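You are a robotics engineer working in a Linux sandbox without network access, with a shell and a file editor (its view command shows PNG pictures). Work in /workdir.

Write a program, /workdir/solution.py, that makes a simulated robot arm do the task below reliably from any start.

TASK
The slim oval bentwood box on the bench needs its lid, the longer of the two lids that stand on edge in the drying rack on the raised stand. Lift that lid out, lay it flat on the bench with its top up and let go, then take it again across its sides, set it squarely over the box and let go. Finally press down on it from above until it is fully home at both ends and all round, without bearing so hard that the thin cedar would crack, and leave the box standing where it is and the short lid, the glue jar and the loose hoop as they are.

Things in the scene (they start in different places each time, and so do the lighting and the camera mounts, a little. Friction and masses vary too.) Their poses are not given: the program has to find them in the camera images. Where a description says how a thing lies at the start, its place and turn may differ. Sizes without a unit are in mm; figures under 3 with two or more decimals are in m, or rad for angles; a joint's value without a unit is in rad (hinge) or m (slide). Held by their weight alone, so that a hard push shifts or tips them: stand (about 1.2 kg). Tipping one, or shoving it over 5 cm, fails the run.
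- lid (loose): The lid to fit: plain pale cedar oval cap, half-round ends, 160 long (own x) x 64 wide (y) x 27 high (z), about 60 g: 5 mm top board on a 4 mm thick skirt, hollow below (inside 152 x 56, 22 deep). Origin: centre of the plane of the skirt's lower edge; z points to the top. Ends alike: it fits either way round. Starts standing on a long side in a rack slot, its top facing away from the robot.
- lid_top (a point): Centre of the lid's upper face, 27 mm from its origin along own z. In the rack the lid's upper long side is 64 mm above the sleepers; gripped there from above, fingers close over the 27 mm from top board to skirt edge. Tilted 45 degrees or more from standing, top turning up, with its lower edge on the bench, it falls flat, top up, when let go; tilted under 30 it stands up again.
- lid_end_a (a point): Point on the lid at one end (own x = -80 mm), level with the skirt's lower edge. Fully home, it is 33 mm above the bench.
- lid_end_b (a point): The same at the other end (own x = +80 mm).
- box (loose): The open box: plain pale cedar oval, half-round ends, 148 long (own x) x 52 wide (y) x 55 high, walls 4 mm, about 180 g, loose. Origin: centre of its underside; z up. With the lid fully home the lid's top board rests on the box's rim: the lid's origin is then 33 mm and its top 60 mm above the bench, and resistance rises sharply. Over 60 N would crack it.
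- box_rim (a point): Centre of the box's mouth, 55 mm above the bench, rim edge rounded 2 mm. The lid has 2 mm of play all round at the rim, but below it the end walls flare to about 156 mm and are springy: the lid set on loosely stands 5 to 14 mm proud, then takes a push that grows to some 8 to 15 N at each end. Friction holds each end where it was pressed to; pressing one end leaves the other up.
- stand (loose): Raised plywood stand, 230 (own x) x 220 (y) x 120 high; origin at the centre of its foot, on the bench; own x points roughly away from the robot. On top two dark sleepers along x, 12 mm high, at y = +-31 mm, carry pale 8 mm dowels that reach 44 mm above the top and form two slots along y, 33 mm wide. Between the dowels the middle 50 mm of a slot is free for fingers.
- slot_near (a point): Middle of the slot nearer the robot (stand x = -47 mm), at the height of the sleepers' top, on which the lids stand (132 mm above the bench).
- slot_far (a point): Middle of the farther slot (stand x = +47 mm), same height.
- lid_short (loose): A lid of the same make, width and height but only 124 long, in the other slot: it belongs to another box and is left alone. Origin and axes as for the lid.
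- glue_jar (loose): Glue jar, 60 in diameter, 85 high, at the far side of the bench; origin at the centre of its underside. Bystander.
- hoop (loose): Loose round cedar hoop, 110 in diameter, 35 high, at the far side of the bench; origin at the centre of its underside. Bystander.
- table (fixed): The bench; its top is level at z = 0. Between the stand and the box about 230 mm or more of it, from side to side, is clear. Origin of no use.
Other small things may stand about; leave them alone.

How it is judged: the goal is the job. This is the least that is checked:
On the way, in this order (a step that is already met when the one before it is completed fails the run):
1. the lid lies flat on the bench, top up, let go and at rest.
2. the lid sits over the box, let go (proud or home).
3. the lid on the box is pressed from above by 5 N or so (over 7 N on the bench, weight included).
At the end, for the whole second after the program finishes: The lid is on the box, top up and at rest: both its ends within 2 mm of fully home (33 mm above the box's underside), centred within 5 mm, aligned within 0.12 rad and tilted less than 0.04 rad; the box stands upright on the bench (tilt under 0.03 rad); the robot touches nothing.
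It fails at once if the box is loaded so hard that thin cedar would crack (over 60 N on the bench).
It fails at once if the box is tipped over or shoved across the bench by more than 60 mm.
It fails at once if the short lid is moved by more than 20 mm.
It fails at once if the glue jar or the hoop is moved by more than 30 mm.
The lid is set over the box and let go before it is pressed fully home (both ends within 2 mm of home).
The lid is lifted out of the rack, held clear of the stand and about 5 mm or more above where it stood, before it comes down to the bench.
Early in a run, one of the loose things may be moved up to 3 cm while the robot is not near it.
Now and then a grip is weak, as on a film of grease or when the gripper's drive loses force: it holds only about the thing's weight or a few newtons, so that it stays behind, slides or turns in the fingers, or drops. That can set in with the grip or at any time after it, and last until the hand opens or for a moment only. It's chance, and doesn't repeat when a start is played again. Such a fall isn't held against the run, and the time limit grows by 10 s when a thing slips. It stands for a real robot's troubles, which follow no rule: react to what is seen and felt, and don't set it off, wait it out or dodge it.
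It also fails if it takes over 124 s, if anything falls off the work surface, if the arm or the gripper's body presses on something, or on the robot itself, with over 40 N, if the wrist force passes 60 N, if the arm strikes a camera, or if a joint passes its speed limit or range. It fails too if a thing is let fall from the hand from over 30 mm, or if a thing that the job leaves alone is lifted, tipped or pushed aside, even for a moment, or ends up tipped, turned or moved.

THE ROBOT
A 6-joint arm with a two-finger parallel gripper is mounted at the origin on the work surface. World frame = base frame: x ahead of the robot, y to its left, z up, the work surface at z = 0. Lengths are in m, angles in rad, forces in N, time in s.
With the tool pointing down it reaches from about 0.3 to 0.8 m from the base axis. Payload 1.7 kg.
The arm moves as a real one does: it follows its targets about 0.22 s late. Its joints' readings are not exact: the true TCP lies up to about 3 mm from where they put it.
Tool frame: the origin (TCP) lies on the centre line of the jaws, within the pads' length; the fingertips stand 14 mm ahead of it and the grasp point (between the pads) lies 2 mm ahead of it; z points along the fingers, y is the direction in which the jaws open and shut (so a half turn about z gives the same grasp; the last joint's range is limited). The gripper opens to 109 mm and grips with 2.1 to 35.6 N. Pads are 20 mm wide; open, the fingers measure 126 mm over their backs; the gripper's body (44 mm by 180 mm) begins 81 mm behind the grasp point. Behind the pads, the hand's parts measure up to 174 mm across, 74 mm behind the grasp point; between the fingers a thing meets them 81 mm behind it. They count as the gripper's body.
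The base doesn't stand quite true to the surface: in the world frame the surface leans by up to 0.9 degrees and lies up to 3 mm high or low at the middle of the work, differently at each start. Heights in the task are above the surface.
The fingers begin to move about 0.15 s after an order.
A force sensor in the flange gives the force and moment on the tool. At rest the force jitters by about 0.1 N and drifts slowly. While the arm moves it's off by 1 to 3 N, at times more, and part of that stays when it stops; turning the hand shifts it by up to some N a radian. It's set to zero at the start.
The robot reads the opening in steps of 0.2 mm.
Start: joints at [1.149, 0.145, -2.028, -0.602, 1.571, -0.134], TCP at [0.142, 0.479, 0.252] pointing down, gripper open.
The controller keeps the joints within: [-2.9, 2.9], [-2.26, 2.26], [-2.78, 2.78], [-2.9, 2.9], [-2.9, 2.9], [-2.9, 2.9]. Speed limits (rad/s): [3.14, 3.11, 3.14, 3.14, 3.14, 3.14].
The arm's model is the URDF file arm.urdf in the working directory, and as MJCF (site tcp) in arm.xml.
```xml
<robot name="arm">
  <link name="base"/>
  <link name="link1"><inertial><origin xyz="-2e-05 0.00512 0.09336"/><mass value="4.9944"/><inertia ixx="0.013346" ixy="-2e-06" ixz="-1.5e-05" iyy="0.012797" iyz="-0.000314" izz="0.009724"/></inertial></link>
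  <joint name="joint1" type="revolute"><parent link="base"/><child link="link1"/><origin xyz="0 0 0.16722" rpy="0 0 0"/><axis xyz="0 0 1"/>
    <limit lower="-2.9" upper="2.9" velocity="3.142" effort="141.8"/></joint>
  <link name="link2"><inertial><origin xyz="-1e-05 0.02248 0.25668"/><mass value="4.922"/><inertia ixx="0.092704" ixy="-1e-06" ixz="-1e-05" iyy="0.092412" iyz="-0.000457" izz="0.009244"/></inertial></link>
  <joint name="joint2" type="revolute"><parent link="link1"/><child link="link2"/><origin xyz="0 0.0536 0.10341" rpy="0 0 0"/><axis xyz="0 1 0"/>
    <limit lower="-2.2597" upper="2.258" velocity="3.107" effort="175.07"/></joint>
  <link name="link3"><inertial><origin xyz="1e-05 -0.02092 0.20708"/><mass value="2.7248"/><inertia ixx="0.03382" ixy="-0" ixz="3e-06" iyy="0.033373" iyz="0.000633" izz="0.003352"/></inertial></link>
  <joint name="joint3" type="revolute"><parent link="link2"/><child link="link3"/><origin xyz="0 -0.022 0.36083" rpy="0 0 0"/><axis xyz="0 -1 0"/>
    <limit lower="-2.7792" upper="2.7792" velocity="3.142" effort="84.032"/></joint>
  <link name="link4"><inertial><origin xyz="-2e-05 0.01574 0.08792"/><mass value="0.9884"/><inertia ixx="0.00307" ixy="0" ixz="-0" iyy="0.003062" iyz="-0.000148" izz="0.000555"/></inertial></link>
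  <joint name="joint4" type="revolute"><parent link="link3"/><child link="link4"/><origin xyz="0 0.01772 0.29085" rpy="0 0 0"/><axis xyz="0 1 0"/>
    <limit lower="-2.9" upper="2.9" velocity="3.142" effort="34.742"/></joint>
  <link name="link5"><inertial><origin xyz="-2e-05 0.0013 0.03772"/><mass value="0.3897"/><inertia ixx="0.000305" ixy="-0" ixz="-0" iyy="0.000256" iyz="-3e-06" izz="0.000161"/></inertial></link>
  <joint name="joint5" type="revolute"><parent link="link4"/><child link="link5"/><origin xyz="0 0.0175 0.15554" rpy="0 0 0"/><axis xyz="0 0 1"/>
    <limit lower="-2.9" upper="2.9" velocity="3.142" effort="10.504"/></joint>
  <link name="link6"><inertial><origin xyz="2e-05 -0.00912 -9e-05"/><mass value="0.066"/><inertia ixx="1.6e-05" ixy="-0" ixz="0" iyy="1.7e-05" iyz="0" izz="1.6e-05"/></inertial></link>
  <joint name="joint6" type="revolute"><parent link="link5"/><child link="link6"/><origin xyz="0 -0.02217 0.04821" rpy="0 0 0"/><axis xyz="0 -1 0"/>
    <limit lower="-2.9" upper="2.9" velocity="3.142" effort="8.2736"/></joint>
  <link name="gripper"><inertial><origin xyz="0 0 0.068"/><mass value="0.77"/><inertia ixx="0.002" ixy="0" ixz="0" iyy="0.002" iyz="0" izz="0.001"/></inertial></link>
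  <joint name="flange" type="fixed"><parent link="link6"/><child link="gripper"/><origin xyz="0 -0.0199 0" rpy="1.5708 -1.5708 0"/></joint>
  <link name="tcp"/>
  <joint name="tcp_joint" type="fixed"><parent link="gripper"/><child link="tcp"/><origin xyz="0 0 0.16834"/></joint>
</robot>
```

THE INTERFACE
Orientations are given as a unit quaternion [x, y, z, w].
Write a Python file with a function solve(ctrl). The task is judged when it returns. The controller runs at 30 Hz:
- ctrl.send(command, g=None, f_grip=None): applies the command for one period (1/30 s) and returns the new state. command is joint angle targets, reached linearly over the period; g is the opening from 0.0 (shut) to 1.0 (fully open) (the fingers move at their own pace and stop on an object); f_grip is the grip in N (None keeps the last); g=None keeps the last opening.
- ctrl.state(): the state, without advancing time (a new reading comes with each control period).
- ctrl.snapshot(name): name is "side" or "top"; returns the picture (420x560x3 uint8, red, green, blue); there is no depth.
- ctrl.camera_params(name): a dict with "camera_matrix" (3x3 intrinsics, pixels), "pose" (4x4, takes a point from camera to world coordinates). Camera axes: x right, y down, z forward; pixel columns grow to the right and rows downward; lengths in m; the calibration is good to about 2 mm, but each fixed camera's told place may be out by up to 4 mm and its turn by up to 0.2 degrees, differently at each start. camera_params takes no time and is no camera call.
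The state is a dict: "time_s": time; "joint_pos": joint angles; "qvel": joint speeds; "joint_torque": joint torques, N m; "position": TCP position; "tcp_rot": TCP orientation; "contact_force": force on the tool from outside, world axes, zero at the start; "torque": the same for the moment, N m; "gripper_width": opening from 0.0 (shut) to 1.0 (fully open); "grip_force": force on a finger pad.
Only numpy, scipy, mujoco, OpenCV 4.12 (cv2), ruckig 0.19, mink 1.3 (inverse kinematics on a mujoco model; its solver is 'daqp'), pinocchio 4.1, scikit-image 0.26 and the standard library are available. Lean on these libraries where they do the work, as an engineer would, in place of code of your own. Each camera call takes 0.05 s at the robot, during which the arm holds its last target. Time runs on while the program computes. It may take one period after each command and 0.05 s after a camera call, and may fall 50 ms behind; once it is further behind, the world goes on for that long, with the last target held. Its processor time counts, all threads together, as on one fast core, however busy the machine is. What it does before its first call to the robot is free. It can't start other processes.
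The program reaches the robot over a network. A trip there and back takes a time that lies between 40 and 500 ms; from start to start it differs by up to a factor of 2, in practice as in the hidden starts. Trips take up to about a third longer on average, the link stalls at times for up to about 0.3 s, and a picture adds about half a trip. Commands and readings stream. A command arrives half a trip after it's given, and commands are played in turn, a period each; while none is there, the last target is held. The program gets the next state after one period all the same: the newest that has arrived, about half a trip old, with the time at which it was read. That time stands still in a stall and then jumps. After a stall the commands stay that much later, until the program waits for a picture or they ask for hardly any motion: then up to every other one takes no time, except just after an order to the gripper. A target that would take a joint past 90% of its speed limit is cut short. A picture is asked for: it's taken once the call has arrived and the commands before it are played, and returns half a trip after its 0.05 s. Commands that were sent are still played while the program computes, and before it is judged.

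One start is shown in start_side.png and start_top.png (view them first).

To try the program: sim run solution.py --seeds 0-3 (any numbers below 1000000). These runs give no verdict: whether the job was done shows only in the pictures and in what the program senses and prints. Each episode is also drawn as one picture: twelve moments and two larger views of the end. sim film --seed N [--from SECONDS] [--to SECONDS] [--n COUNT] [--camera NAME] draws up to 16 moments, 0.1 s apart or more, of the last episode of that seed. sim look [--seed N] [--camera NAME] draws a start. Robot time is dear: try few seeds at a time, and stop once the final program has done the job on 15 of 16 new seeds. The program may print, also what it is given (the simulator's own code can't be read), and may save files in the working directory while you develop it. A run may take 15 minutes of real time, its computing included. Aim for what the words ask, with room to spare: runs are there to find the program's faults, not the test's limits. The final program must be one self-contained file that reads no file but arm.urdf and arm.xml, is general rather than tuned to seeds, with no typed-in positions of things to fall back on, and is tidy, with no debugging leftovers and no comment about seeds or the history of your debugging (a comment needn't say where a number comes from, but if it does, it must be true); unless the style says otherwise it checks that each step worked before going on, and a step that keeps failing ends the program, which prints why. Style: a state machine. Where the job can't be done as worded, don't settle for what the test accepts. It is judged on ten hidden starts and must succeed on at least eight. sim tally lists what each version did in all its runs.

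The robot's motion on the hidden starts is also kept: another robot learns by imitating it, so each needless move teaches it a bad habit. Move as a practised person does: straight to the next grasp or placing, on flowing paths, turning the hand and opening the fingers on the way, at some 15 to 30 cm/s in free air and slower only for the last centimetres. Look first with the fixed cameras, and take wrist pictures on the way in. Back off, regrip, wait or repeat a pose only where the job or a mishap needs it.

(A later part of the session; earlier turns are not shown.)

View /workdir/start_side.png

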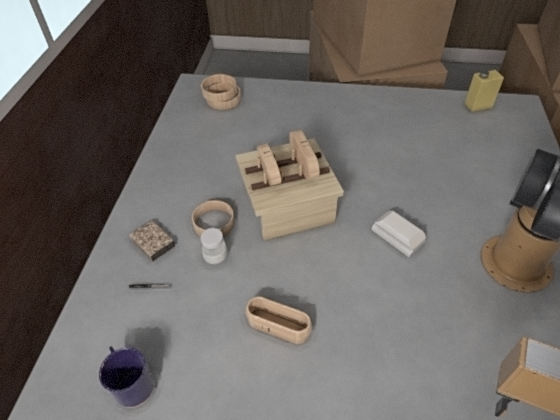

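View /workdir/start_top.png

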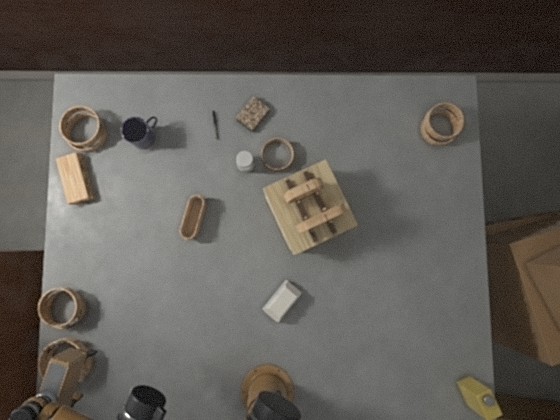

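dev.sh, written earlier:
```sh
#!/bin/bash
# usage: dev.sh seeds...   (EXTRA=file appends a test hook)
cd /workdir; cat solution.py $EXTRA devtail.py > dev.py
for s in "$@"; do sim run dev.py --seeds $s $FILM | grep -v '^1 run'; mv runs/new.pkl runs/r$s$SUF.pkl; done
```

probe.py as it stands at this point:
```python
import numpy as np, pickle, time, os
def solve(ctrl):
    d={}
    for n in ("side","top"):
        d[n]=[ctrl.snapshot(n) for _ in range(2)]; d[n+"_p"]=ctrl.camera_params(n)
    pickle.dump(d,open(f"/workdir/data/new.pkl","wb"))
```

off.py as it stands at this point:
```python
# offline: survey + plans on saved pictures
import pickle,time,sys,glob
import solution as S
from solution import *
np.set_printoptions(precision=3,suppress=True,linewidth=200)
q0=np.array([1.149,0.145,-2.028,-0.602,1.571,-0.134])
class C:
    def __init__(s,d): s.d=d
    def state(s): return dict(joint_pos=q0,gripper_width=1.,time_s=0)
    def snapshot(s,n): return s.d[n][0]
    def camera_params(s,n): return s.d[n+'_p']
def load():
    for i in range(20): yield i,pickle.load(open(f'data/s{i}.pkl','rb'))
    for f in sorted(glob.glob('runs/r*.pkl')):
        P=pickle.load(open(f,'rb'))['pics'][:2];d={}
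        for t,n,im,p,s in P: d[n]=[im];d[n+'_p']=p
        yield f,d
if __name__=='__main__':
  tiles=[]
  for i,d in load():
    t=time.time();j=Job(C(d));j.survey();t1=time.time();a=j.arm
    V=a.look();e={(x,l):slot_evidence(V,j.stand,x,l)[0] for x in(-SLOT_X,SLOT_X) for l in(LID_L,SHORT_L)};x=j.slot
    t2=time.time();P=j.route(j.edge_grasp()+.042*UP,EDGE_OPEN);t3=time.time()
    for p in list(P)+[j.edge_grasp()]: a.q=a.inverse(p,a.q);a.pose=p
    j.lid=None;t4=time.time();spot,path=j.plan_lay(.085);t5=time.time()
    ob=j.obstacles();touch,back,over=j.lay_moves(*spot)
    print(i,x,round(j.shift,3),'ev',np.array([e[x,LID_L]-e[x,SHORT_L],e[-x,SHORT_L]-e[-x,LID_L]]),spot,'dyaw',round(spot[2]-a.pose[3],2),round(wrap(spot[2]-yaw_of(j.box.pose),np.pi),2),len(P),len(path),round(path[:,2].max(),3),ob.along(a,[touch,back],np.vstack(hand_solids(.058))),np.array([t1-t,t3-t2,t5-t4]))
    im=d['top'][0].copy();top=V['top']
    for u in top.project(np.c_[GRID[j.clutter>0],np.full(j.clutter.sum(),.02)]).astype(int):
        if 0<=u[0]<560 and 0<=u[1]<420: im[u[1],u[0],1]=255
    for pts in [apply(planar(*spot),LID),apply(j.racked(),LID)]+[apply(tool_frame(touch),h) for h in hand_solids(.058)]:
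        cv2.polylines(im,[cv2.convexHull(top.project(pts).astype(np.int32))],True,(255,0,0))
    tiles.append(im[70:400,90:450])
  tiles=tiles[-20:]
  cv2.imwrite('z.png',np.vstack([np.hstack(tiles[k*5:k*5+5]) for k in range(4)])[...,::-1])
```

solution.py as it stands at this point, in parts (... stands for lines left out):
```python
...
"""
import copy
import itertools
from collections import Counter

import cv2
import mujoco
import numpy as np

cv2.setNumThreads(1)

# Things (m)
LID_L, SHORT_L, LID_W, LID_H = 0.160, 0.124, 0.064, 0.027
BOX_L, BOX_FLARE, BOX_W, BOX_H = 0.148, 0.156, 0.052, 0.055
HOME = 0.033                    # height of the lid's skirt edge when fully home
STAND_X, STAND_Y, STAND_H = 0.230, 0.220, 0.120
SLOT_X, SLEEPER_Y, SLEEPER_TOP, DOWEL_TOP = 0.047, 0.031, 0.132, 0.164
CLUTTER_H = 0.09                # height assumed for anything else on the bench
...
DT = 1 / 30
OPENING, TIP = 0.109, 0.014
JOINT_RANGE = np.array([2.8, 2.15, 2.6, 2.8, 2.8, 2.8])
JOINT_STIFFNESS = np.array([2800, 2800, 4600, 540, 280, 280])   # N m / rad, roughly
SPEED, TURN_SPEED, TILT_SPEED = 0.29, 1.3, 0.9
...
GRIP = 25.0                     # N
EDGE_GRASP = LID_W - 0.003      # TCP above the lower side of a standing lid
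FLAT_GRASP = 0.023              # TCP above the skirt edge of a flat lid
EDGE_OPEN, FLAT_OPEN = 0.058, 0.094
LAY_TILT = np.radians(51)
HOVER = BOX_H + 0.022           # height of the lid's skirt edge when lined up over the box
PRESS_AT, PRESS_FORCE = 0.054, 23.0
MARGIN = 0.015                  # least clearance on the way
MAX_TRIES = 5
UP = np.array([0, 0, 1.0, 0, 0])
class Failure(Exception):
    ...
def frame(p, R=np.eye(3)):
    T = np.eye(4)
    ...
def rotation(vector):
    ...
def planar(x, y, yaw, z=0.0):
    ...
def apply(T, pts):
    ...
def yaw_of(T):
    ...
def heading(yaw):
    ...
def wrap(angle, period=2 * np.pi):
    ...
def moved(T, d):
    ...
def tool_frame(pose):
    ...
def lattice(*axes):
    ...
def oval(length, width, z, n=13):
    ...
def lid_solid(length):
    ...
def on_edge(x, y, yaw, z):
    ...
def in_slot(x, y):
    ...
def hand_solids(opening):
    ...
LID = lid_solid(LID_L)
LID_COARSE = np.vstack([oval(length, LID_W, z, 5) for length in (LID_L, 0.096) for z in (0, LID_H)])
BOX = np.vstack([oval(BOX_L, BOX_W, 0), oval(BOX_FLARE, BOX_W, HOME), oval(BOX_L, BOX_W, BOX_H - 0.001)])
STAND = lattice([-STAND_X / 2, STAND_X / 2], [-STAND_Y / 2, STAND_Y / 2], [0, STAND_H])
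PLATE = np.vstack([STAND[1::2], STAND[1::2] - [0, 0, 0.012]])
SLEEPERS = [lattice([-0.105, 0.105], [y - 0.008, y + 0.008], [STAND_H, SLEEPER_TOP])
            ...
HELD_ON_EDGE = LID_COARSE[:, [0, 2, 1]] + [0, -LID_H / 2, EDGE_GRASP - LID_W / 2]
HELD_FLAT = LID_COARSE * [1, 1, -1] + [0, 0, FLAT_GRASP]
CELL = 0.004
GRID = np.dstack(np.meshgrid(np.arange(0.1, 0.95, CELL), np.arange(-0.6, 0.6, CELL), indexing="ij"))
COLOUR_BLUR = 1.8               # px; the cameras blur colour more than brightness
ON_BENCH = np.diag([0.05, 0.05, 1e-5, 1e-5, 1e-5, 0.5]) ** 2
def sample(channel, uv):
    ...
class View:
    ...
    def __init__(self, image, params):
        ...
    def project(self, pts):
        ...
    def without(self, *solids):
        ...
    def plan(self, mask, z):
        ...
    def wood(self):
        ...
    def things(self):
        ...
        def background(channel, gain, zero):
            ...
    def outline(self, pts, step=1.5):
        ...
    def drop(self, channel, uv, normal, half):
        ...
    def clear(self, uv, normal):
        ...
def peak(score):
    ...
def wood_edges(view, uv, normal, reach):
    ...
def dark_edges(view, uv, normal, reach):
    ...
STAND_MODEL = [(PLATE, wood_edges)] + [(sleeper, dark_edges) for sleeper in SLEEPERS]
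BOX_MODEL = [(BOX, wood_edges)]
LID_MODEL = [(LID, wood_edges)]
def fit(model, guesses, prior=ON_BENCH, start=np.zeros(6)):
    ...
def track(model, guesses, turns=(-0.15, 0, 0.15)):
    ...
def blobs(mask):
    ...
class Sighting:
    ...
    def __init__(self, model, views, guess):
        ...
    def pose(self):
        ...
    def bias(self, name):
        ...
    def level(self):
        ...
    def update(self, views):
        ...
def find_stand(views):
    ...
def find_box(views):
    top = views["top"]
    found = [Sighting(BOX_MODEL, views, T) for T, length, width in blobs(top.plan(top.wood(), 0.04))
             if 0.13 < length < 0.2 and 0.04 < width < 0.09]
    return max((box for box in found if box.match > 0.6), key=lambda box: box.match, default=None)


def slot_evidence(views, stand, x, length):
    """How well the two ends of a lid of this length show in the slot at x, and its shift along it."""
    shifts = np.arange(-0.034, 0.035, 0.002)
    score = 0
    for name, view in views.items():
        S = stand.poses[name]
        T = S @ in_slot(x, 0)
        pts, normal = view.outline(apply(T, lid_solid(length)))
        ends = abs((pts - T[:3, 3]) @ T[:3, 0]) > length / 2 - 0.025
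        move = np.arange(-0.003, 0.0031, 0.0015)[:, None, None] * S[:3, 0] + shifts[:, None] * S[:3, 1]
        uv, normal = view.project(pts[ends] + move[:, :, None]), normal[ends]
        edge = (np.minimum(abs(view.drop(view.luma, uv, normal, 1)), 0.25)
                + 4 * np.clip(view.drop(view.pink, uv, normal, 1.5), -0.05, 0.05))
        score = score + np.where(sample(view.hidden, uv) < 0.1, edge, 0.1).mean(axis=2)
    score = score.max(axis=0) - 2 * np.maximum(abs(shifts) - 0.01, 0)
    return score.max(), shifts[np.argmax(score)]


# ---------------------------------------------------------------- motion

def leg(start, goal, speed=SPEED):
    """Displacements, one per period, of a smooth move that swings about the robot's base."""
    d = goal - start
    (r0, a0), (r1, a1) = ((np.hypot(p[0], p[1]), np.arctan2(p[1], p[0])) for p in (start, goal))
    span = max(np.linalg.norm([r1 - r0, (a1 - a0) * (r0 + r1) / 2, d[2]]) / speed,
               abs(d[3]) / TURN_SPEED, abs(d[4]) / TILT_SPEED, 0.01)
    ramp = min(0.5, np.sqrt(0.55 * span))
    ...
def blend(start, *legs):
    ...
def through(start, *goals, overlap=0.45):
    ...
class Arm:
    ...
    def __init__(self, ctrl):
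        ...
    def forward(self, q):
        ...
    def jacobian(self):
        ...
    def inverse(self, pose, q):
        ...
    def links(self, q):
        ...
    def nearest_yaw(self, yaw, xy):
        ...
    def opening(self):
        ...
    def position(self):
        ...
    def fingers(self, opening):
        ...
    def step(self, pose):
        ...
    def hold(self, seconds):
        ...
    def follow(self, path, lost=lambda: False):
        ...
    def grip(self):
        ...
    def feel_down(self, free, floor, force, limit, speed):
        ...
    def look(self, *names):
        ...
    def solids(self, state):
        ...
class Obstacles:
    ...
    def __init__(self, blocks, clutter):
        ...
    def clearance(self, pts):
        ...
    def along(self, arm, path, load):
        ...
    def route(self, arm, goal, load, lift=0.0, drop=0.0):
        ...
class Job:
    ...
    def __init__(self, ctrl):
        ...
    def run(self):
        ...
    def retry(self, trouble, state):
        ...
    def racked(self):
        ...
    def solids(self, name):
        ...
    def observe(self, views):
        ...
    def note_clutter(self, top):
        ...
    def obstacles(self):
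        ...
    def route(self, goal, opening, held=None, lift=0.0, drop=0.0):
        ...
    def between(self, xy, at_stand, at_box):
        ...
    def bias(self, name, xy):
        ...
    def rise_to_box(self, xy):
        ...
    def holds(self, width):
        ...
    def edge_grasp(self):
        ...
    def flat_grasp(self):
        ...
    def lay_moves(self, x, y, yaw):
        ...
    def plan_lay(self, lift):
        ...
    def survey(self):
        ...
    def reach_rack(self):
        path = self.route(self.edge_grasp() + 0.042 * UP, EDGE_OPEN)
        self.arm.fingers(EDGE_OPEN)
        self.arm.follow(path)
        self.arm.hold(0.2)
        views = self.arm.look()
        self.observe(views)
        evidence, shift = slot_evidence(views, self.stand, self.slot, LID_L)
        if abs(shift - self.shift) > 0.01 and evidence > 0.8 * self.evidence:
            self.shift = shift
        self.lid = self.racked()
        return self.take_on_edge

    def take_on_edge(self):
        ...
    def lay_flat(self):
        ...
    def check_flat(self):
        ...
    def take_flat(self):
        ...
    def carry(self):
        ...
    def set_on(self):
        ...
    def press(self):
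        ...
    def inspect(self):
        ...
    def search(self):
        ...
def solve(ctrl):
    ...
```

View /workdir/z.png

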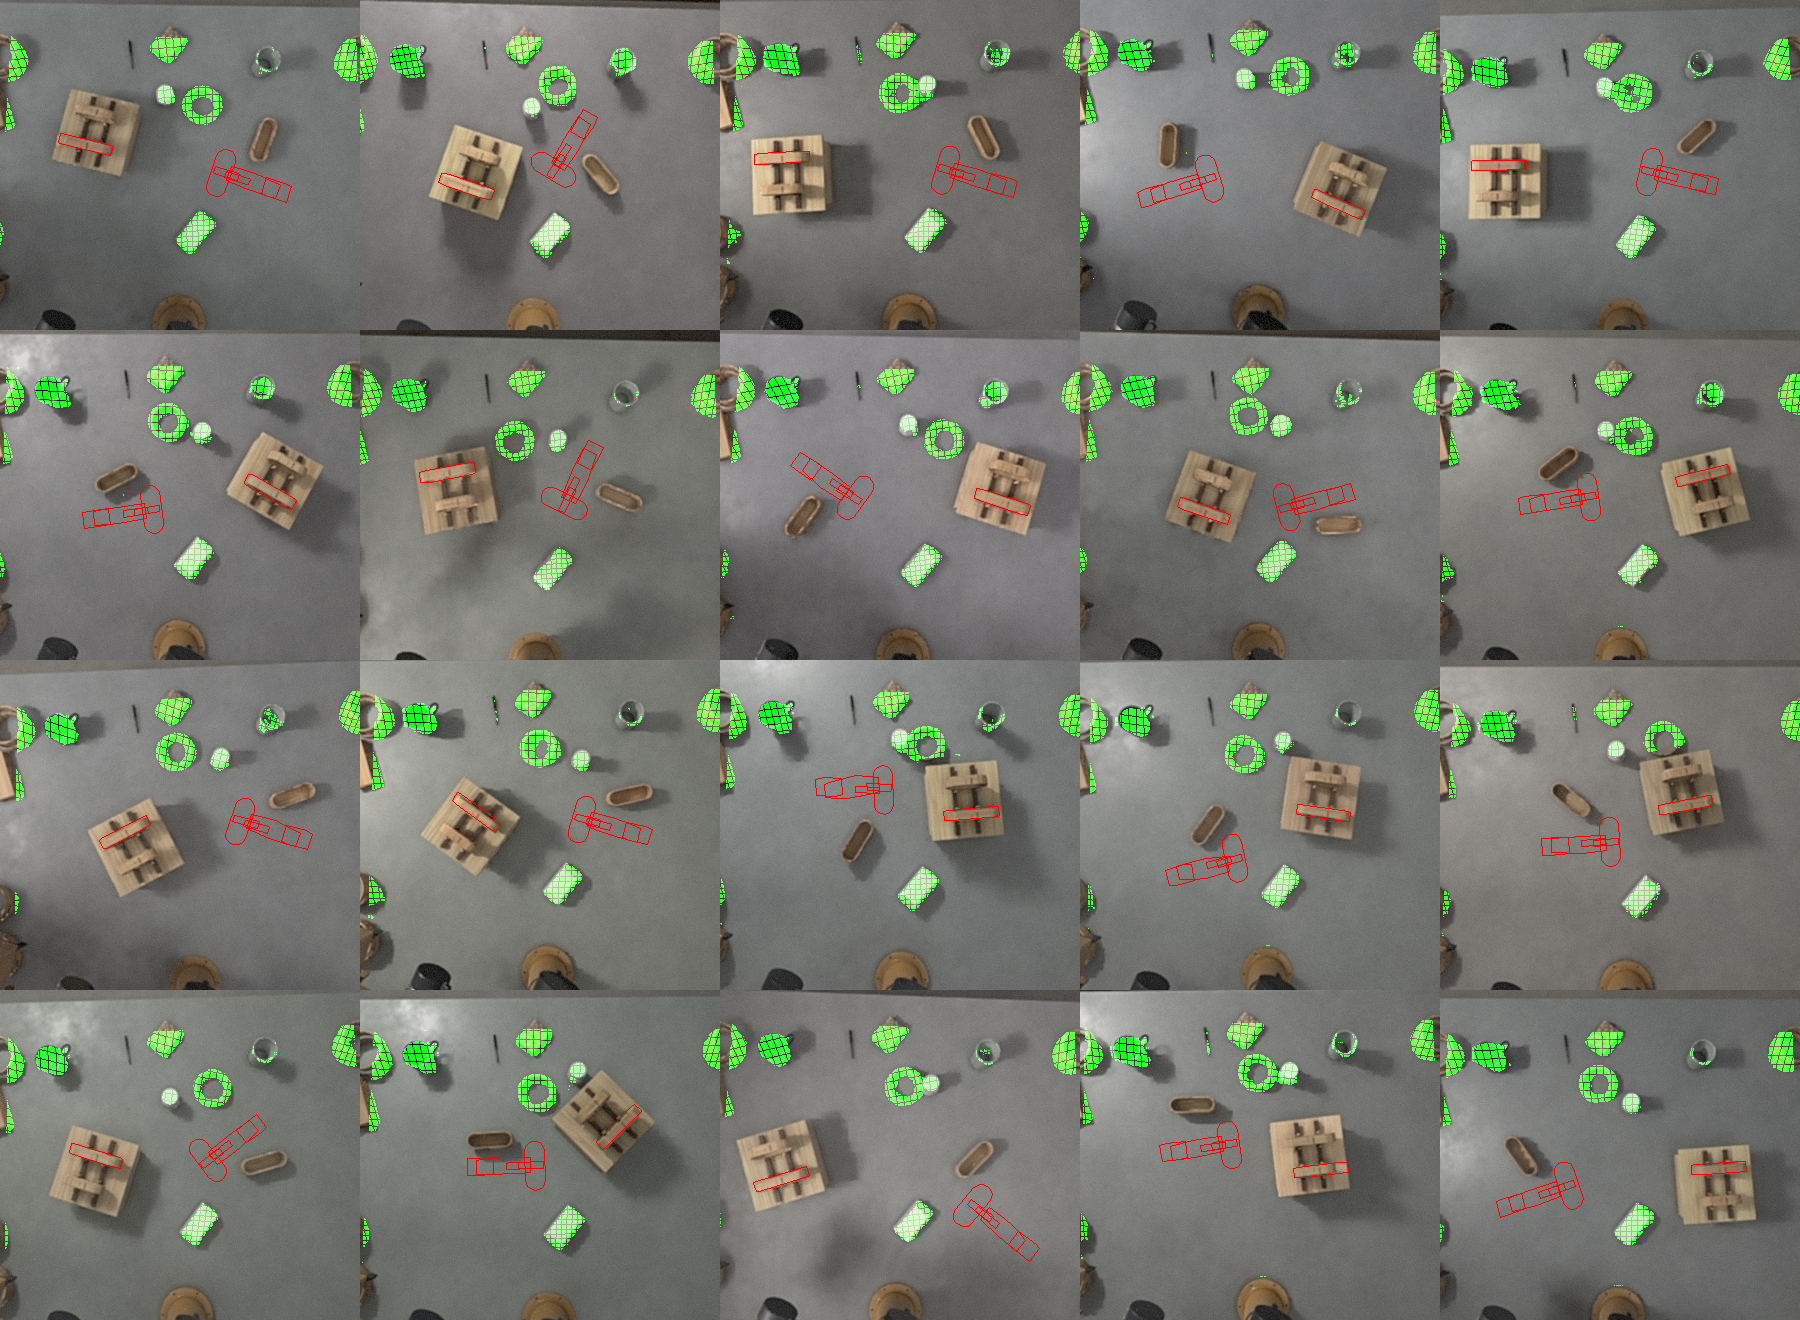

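```bash
cd /workdir; cat > probe.py <<'E'
import pickle
def solve(ctrl):
    d={}
    for n in ("side","top"):
        d[n]=[ctrl.snapshot(n)]; d[n+"_p"]=ctrl.camera_params(n)
    pickle.dump(d,open(f"/workdir/data/new.pkl","wb"))
E
for s in $(seq 20 49); do sim run probe.py --seeds $s >/dev/null; mv data/new.pkl data/s$s.pkl; done; sed -i 's/range(20): yield/range(50): yield/' off.py
cat > t4.py <<'E'
from off import *
np.set_printoptions(precision=2)
def feats(views,stand,x,length):
    shifts=np.arange(-.009,.0091,.0015);F=[]
    for name,view in views.items():
        S=stand.poses[name];T=S@in_slot(x,0)
        pts,normal=view.outline(apply(T,lid_solid(length)),1)
        al=(pts-T[:3,3])@T[:3,0]
        ends=abs(al)>length/2-.02
        move=np.arange(-.003,.0031,.0015)[:,None,None]*S[:3,0]+shifts[:,None]*S[:3,1]
        uv,nn=view.project(pts[ends]+move[:,:,None]),normal[ends]
        from scipy.ndimage import uniform_filter1d as uf
        L=np.minimum(abs(uf(view.drop(view.luma,uv,nn,1),5,axis=2)),.2).mean(2)
        P=4*np.clip(view.drop(view.pink,uv,nn,1.5),-.05,.05).mean(2)
        Lb=cv2.GaussianBlur(view.luma,(0,0),1.8)+.1
        hue=(view.pink-.5*view.warm)/Lb
        Hh=np.clip(view.drop(hue,uv,nn,2),-.02,.02).mean(2)*8
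        Sa=np.clip(view.drop(view.pink/Lb,uv,nn,2),-.04,.04).mean(2)*4
        F+=[L,P,Hh,Sa]
    return np.array(F)
A=[];tiles=[]
for i,d in load():
    j=Job(C(d));j.survey();V=j.arm.look()
    A.append([[feats(V,j.stand,x,l) for l in(LID_L,SHORT_L)] for x in(-SLOT_X,SLOT_X)])
    c=V['side'].project(apply(j.stand.poses['side'],np.array([0,0,.16])));tiles.append(cv2.resize(cv2.getRectSubPix(d['side'][0],(110,110),tuple(map(float,c))),None,fx=1.9,fy=1.9,interpolation=cv2.INTER_CUBIC))
    if j.stand.match<.35 or j.box.match<.9: print(i,j.stand.match,j.box.match)
A=np.array(A);np.save('A.npy',A)
def marg(w):
    s=np.einsum('nxlfab,f->nxlab',A,w).max((3,4));return s[:,0,0]+s[:,1,1]-s[:,0,1]-s[:,1,0]
m=marg(np.ones(8));y=np.sign(m)
for k in range(8): mm=marg(np.eye(8)[k])*y;print(k,mm.mean().round(3),mm.std().round(3),mm.min().round(3))
for w in([1]*8,[1,1,0,0,1,1,0,0],[1,0,1,0,1,0,1,0],[.5,0,1,0,1,1,1,0],[.5,.5,1,0,1,1,1,0],[1,1,1,0,1,1,1,0]): mm=marg(np.array(w))*y;print(w,mm.mean().round(3),mm.std().round(3),np.sort(mm)[:5],np.argsort(mm)[:5])
for t,mm in zip(tiles,m): cv2.putText(t,'R' if mm>0 else 'L',(5,25),0,1,(0,255,0),2)
cv2.imwrite('z.png',np.vstack([np.hstack(tiles[k*10:k*10+10]) for k in range(5)])[...,::-1])
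E
python t4.py
```

View /workdir/z.png

```text
2 0.5301507537688442 0.7948717948717948
16 0.28860759493670884 1.0
17 0.2859399684044234 1.0
31 0.5515463917525774 0.8053097345132744
38 0.4278728606356968 0.8803418803418803
46 0.4392523364485981 0.8289473684210527
47 0.4835164835164835 0.8383838383838383
0 0.026 0.028 -0.034
1 0.039 0.04 -0.031
2 0.053 0.05 -0.048
3 0.064 0.034 0.003
4 0.066 0.036 -0.016
5 0.073 0.031 0.022
6 0.021 0.047 -0.071
7 0.042 0.031 -0.03
[1, 1, 1, 1, 1, 1, 1, 1] 0.423 0.226 [0.   0.   0.01 0.1  0.11] [18 31 35 26 37]
[1, 1, 0, 0, 1, 1, 0, 0] 0.214 0.097 [0.03 0.06 0.1  0.1  0.11] [18 44 26 15 45]
[1, 0, 1, 0, 1, 0, 1, 0] 0.182 0.11 [-0.08 -0.03 -0.    0.03  0.03] [31 26 18 37 32]
[0.5, 0, 1, 0, 1, 1, 1, 0] 0.255 0.132 [-0.03  0.    0.02  0.08  0.09] [31 18 26 37 40]
[0.5, 0.5, 1, 0, 1, 1, 1, 0] 0.271 0.15 [-0.04 -0.    0.03  0.07  0.08] [31 18 26 35 37]
[1, 1, 1, 0, 1, 1, 1, 0] 0.302 0.17 [-0.04 -0.    0.04  0.07  0.08] [31 18 26 35 40]
```

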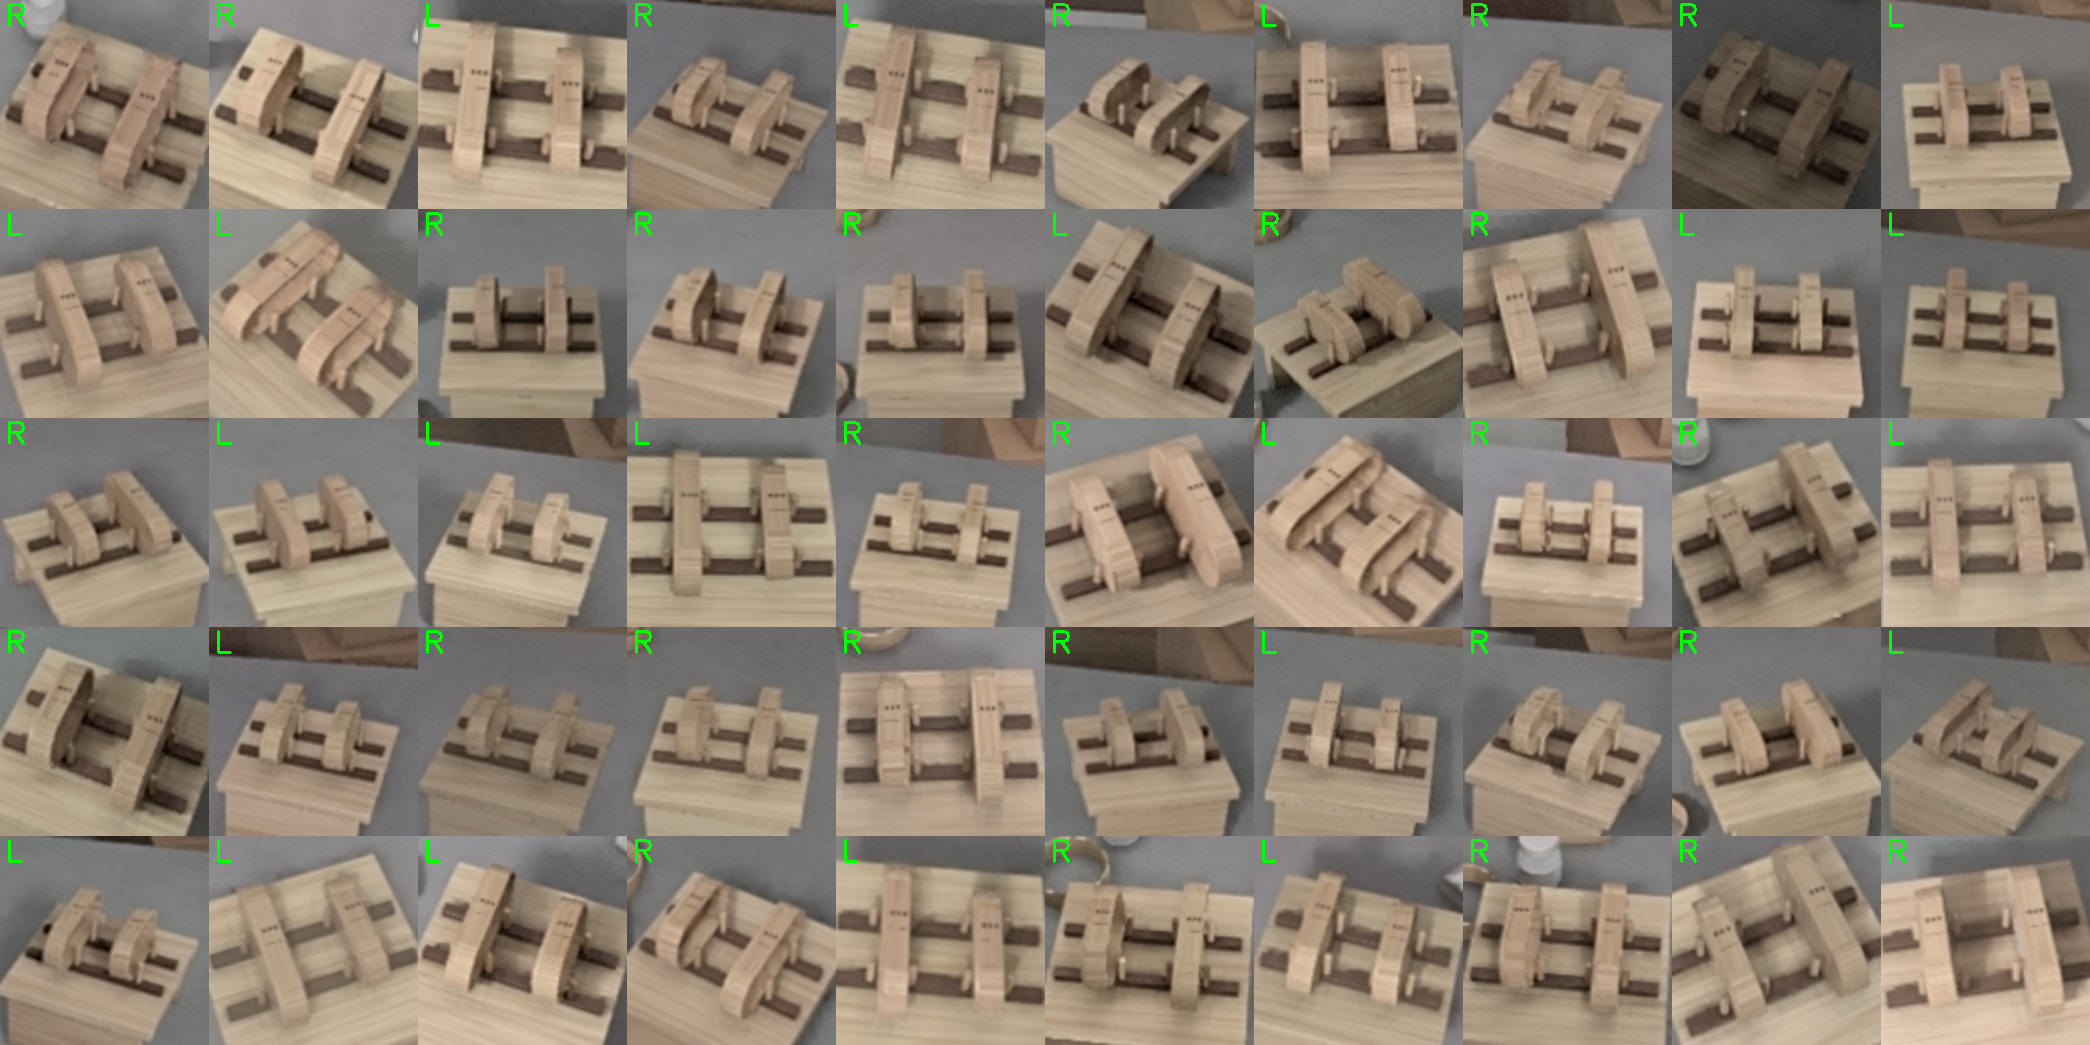

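```bash
cd /workdir; cat > t5.py <<'E'
from off import *
from scipy.ndimage import uniform_filter1d as uf
np.set_printoptions(precision=2)
A0=np.load('A.npy');s=A0.sum(3).max((3,4));y=np.sign(s[:,0,0]+s[:,1,1]-s[:,0,1]-s[:,1,0])
def feats(views,stand,x,length,Z):
    shifts=np.arange(-.009,.0091,.0015);F=[]
    for name,view in views.items():
        S=stand.poses[name];T=S@in_slot(x,0)
        pts,normal=view.outline(apply(T,lid_solid(length)),1)
        al=(pts-T[:3,3])@T[:3,0]
        ends=abs(al)>length/2-Z
        move=np.arange(-.003,.0031,.0015)[:,None,None]*S[:3,0]+shifts[:,None]*S[:3,1]
        uv,nn=view.project(pts[ends]+move[:,:,None]),normal[ends]
        L=np.minimum(abs(uf(view.drop(view.luma,uv,nn,1),5,axis=2)),.2).mean(2)
        L2=np.minimum(abs(uf(view.drop(view.luma,uv,nn,.7),5,axis=2)),.08).mean(2)*2
        P=4*np.clip(view.drop(view.pink,uv,nn,1.5),-.05,.05).mean(2)
        W=np.clip(view.drop(view.warm,uv,nn,1.5),-.15,.15).mean(2)
        Lb=cv2.GaussianBlur(view.luma,(0,0),1.8)+.1
        hue=(view.pink-.5*view.warm)/Lb
        a=np.median(sample(hue,view.project(apply(S,lattice([-SLOT_X,SLOT_X],np.linspace(-.03,.03,9),[.196])))))
        b=np.median(sample(hue,view.project(apply(S,lattice([-.095,0,.095],[-.09,-.07,.07,.09],[.12])))))
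        Hh=np.clip(view.drop(hue,uv,nn,2),-.02,.02).mean(2)*8*np.clip((a-b)/.015,-1,1)
        Sa=np.clip(view.drop(view.pink/Lb,uv,nn,2),-.04,.04).mean(2)*4
        Sw=np.clip(view.drop(view.warm/Lb,uv,nn,2),-.08,.08).mean(2)*2
        F+=[L,L2,P,W,Hh,Sa,Sw]
    return np.array(F)
JV=[]
for i,d in load():
    j=Job(C(d));j.survey();JV.append((j,j.arm.look()))
for Z in(.008,.02,.035):
    A=np.array([[[feats(V,j.stand,x,l,Z) for l in(LID_L,SHORT_L)] for x in(-SLOT_X,SLOT_X)] for j,V in JV[:50]])
    def marg(w):
        s=np.einsum('nxlfab,f->nxlab',A,w).max((3,4));return (s[:,0,0]+s[:,1,1]-s[:,0,1]-s[:,1,0])*y
    print(Z,np.array([marg(e).mean()/marg(e).std() for e in np.eye(14)]))
    w=np.zeros(14);
    for it in range(7):
        k=max(range(14),key=lambda k:(lambda m:np.sort(m)[:5].mean()/m.mean())(marg(w+np.eye(14)[k])));w[k]+=1;m=marg(w);print(' ',w.astype(int),round(m.mean(),3),round(m.mean()/m.std(),2),np.sort(m)[:4]/m.mean())
E
python t5.py
```

```text
0.008 [0.84 1.13 0.94 0.04 1.16 1.7  1.51 1.57 1.77 1.79 1.96 0.66 0.71 0.69]
  [0 0 0 0 0 0 0 0 0 0 1 0 0 0] 0.039 1.96 [0.05 0.17 0.19 0.36]
  [0 0 0 0 0 1 0 0 0 0 1 0 0 0] 0.108 2.15 [0.16 0.17 0.33 0.36]
  [0 0 0 0 0 1 0 0 0 0 2 0 0 0] 0.147 2.31 [0.23 0.35 0.36 0.38]
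  [0 0 0 0 0 1 0 0 0 1 2 0 0 0] 0.229 2.35 [0.23 0.31 0.37 0.52]
  [0 0 0 0 0 1 0 0 0 1 3 0 0 0] 0.267 2.34 [0.25 0.32 0.41 0.56]
  [0 0 0 0 0 1 0 0 1 1 3 0 0 0] 0.337 2.44 [0.32 0.4  0.46 0.47]
  [0 0 0 0 0 1 0 0 1 1 4 0 0 0] 0.374 2.39 [0.33 0.4  0.45 0.49]
0.02 [0.91 1.32 0.98 0.15 1.15 1.9  1.75 1.84 2.2  2.37 2.29 0.67 1.36 1.42]
  [0 0 0 0 0 0 0 0 0 1 0 0 0 0] 0.073 2.37 [0.3  0.38 0.39 0.42]
  [0 1 0 0 0 0 0 0 0 1 0 0 0 0] 0.108 2.82 [0.4  0.43 0.49 0.51]
  [0 1 0 0 0 0 0 0 0 1 1 0 0 0] 0.151 3.08 [0.43 0.43 0.52 0.59]
  [0 1 0 0 0 0 0 0 0 2 1 0 0 0] 0.225 3.0 [0.37 0.47 0.52 0.6 ]
  [0 1 0 0 0 0 0 0 0 2 2 0 0 0] 0.264 3.03 [0.4  0.48 0.52 0.63]
  [1 1 0 0 0 0 0 0 0 2 2 0 0 0] 0.303 3.06 [0.48 0.48 0.53 0.56]
  [1 1 0 0 1 0 0 0 0 2 2 0 0 0] 0.368 3.21 [0.53 0.56 0.56 0.59]
0.035 [1.3  1.62 1.09 0.5  1.19 1.86 1.77 1.85 2.46 2.45 2.25 0.66 0.99 1.  ]
  [0 0 0 0 0 0 0 0 0 1 0 0 0 0] 0.062 2.45 [0.2  0.4  0.46 0.49]
  [0 1 0 0 0 0 0 0 0 1 0 0 0 0] 0.094 3.18 [0.45 0.46 0.52 0.55]
  [0 1 0 0 0 0 0 0 0 1 1 0 0 0] 0.131 3.35 [0.43 0.47 0.49 0.59]
  [0 1 0 0 1 0 0 0 0 1 1 0 0 0] 0.177 3.11 [0.36 0.54 0.59 0.62]
  [0 1 0 0 1 0 0 0 0 1 2 0 0 0] 0.212 3.25 [0.36 0.48 0.56 0.64]
  [1 1 0 0 1 0 0 0 0 1 2 0 0 0] 0.249 3.46 [0.36 0.54 0.61 0.62]
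  [1 1 0 0 1 0 0 0 0 2 2 0 0 0] 0.314 3.52 [0.46 0.51 0.61 0.65]
```

```bash
cd /workdir; python - <<'E'
s=open('solution.py').read()
a=s.index('def slot_evidence');b=s.index('# ---------------------------------------------------------------- motion')
s=s[:a]+'''def slot_evidence(views, stand, x, length):
    """How well the two ends of a lid of this length show in the slot at x, and its shift along it."""
    shifts = np.arange(-0.009, 0.0091, 0.0015)
    score = 0
    for name, view in views.items():
        S = stand.poses[name]
        T = S @ in_slot(x, 0)
        pts, normal = view.outline(apply(T, lid_solid(length)), 1)
        ends = abs((pts - T[:3, 3]) @ T[:3, 0]) > length / 2 - 0.025
        move = np.arange(-0.003, 0.0031, 0.0015)[:, None, None] * S[:3, 0] + shifts[:, None] * S[:3, 1]
        uv, normal = view.project(pts[ends] + move[:, :, None]), normal[ends]
        edge = np.minimum(abs(uniform_filter1d(view.drop(view.luma, uv, normal, 0.7), 5)), 0.08)
        if name == "top":
            edge = 2 * edge
        else:   # from the side, the lids also stand out by their colour
            edge += 4 * np.clip(view.drop(view.pink, uv, normal, 1.5), -0.05, 0.05)
            edge += np.clip(view.drop(view.warm, uv, normal, 1.5), -0.15, 0.15)
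        score = score + edge.mean(axis=2)
    return score.max(), shifts[np.argmax(score.max(axis=0))]


'''+s[b:]
s=s.replace("import numpy as np\n","import numpy as np\nfrom scipy.ndimage import uniform_filter1d\n")
s=s.replace('''        evidence, shift = slot_evidence(views, self.stand, self.slot, LID_L)
        if abs(shift - self.shift) > 0.01 and evidence > 0.8 * self.evidence:
            self.shift = shift
''','')
open('solution.py','w').write(s)
E
python off.py | awk '{print $1,$2,$3,$5,$6,$7}' | paste - - - ; ./dev.sh 0 16 18 8
```

```text
0 -0.047 0.006 [0.064 0.094] [	1 -0.047 0.006 [0.056 0.11 ]	2 0.047 -0.0 [0.07 0.109] [
3 -0.047 -0.005 [0.088 0.18 ]	4 0.047 0.004 [0.059 0.072] [	5 -0.047 0.003 [0.055 0.193] [0.452
6 0.047 0.004 [0.018 0.12 ]	7 -0.047 -0.006 [0.035 0.186] [	8 -0.047 -0.005 [0.046 0.191] [
9 0.047 0.004 [0.001 0.09 ]	10 0.047 0.003 [0.072 0.138] [	11 0.047 -0.002 [0.151 0.149] [
12 -0.047 -0.008 [0.047 0.135] [0.612	13 -0.047 -0.006 [0.065 0.174] [0.388	14 -0.047 0.007 [0.009 0.117] [0.468
15 0.047 -0.005 [0.083 0.064] [	16 -0.047 -0.005 [0.127 0.203] [0.484	17 -0.047 -0.008 [0.068 0.062] [
18 0.047 0.001 [-0.034 0.112] [0.532	19 0.047 -0.008 [0.022 0.119] [0.42	20 -0.047 0.004 [0.084 0.151] [0.452
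21 0.047 -0.002 [0.081 0.096] [0.436	22 0.047 -0.009 [0.051 0.092] [0.484	23 0.047 -0.0 [0.066 0.09 ]
24 -0.047 0.003 [0.03 0.107] [0.388	25 -0.047 0.001 [0.102 0.148] [	26 0.047 -0.002 [0.098 0.033] [
27 -0.047 -0.005 [0.042 0.089] [0.372	28 -0.047 -0.006 [0.068 0.078] [	29 0.047 0.001 [0.039 0.082] [
30 -0.047 -0.005 [0.023 0.052] [	31 0.047 -0.002 [0.038 0.112] [0.516	32 -0.047 -0.002 [0.051 0.101] [0.516
33 -0.047 -0.005 [0.03 0.109] [	34 -0.047 0.004 [0.041 0.098] [	35 -0.047 0.004 [0.018 0.146] [
36 0.047 -0.003 [0.052 0.106] [0.516	37 -0.047 0.001 [0.019 0.136] [	38 -0.047 0.006 [0.108 0.164] [
39 0.047 -0.0 [0.049 0.146] [	40 0.047 -0.003 [0.063 0.109] [	41 0.047 0.003 [0.097 0.081] [
42 0.047 -0.0 [0.08 0.105] [	43 -0.047 0.004 [0.066 0.167] [	44 0.047 0.003 [0.019 0.05 ]
45 -0.047 0.001 [0.012 0.093] [	46 0.047 0.003 [0.08 0.123] [	47 -0.047 0.003 [0.024 0.16 ]
48 -0.047 -0.006 [0.137 0.043] [	49 -0.047 0.003 [0.05 0.094] [	
seed 0: ran (32.93 s, 0.13 s of it while the program computed)
  peaks (forces smoothed over 0.04 s; joint_speed as a share of its limit): {'wrist_N': 34.06, 'joint_speed': 0.58}
  printed:
    0.0 survey
    0.7 reach_rack
      fit stand d=[ 0.1 -1.2  0.   0.  -0.  -0.1] 0.50 375
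      fit box d=[-0.5  0.8 -0.   0.   0.   0. ] 0.99 138
    5.0 take_on_edge
    6.5 lay_flat
      feel free=54.9 floor=39.9 -> True 48.1 in 2.2s
    13.7 check_flat
      fit box d=[-0.4  0.4 -0.   0.   0.   0.1] 1.00 140
      fit lid d=[-0.1 -2.4 -0.  -0.   0.  -0.8] 0.99 103
    14.7 take_flat
      fit lid d=[ 0.1 -0.4 -0.  -0.   0.  -0. ] 1.00 65
    16.5 carry
      fit lid d=[-0.3  0.9 -0.   0.  -0.  -0.1] 1.00 25
    18.9 set_on
      feel free=79.6 floor=65.6 -> False 66.6 in 2.1s
    21.7 press
      feel free=88.6 floor=60.6 -> True 76.8 in 3.0s
      feel free=88.6 floor=60.6 -> True 76.7 in 2.7s
    29.5 inspect
seed 0 drawn, picture: /workdir/pics/film_54_0.png
seed 16: ran (35.93 s, 0.12 s of it while the program computed)
  peaks (forces smoothed over 0.04 s; joint_speed as a share of its limit): {'wrist_N': 33.95, 'joint_speed': 0.58}
  printed:
    0.0 survey
    1.0 reach_rack
      fit stand d=[ 1.1 -0.1  0.  -0.   0.   0.1] 0.39 233
      fit box d=[-0. -0. -0.  0.  0.  0.] 1.00 183
    6.2 take_on_edge
    7.8 lay_flat
      feel free=54.9 floor=39.9 -> True 49.6 in 2.0s
    15.1 check_flat
      fit box d=[-0.1 -0.5 -0.   0.   0.   0. ] 1.00 183
      fit lid d=[ 0.7 -3.   0.  -0.   0.   1.2] 0.97 111
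    16.4 take_flat
      fit lid d=[ 0.2 -3.8  0.  -0.  -0.  -0.1] 0.99 79
    18.3 carry
      fit lid d=[-0.4 -0.5 -0.  -0.   0.  -0. ] 1.00 10
    21.4 set_on
      feel free=80.5 floor=66.5 -> False 67.5 in 2.7s
    24.8 press
      feel free=89.5 floor=61.5 -> True 78.4 in 2.7s
      feel free=89.5 floor=61.5 -> True 77.4 in 2.7s
    32.4 inspect
seed 16 drawn, picture: /workdir/pics/film_55_16.png
seed 18: ran (32.04 s, 0.12 s of it while the program computed)
  peaks (forces smoothed over 0.04 s; joint_speed as a share of its limit): {'wrist_N': 30.22, 'joint_speed': 0.63}
  printed:
    0.0 survey
    0.8 reach_rack
      fit stand d=[ 0.2  0.5  0.  -0.  -0.  -0.1] 0.63 378
      fit box d=[-0.1 -0.  -0.   0.   0.   0. ] 1.00 188
    5.6 take_on_edge
    7.2 lay_flat
      feel free=54.9 floor=39.9 -> True 52.6 in 1.2s
    13.1 check_flat
      fit box d=[-0.1 -0.5  0.   0.   0.  -0. ] 0.99 187
      fit lid d=[-2.6 -2.7 -0.  -0.   0.   0.9] 0.91 120
    14.1 take_flat
      fit lid d=[ 0.3  1.1  0.  -0.   0.  -0.1] 1.00 80
    15.9 carry
      fit lid d=[-1.9 -2.   0.   0.  -0.   0. ] 1.00 18
    19.0 set_on
      feel free=81.6 floor=67.6 -> False 68.5 in 2.0s
    21.8 press
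      feel free=90.6 floor=62.6 -> True 80.3 in 2.4s
      feel free=90.6 floor=62.6 -> True 80.2 in 2.4s
    28.7 inspect
seed 18 drawn, picture: /workdir/pics/film_56_18.png
seed 8: ran (20.38 s, 0.12 s of it while the program computed)
  peaks (forces smoothed over 0.04 s; joint_speed as a share of its limit): {'wrist_N': 11.36, 'joint_speed': 0.62}
  printed:
    18.7 s: the lid slipped on the way to the box
    Stopped: lost
    0.0 survey
    0.9 reach_rack
      fit stand d=[ 0.1 -0.1  0.  -0.  -0.   0.1] 0.62 487
      fit box d=[-0.3  0.3 -0.  -0.  -0.  -0.2] 1.00 76
    5.3 take_on_edge
    6.9 lay_flat
      feel free=54.9 floor=39.9 -> True 50.6 in 2.6s
    14.6 check_flat
      fit box d=[ 0.2  0.2  0.   0.   0.  -0.2] 1.00 100
      fit lid d=[-6.3  2.3  0.   0.   0.  -1.2] 0.95 80
    15.7 take_flat
      fit lid d=[-0.9 -3.7  0.  -0.  -0.  -0.1] 1.00 45
    17.5 carry
    18.7 search
seed 8 drawn, picture: /workdir/pics/film_57_8.png
```

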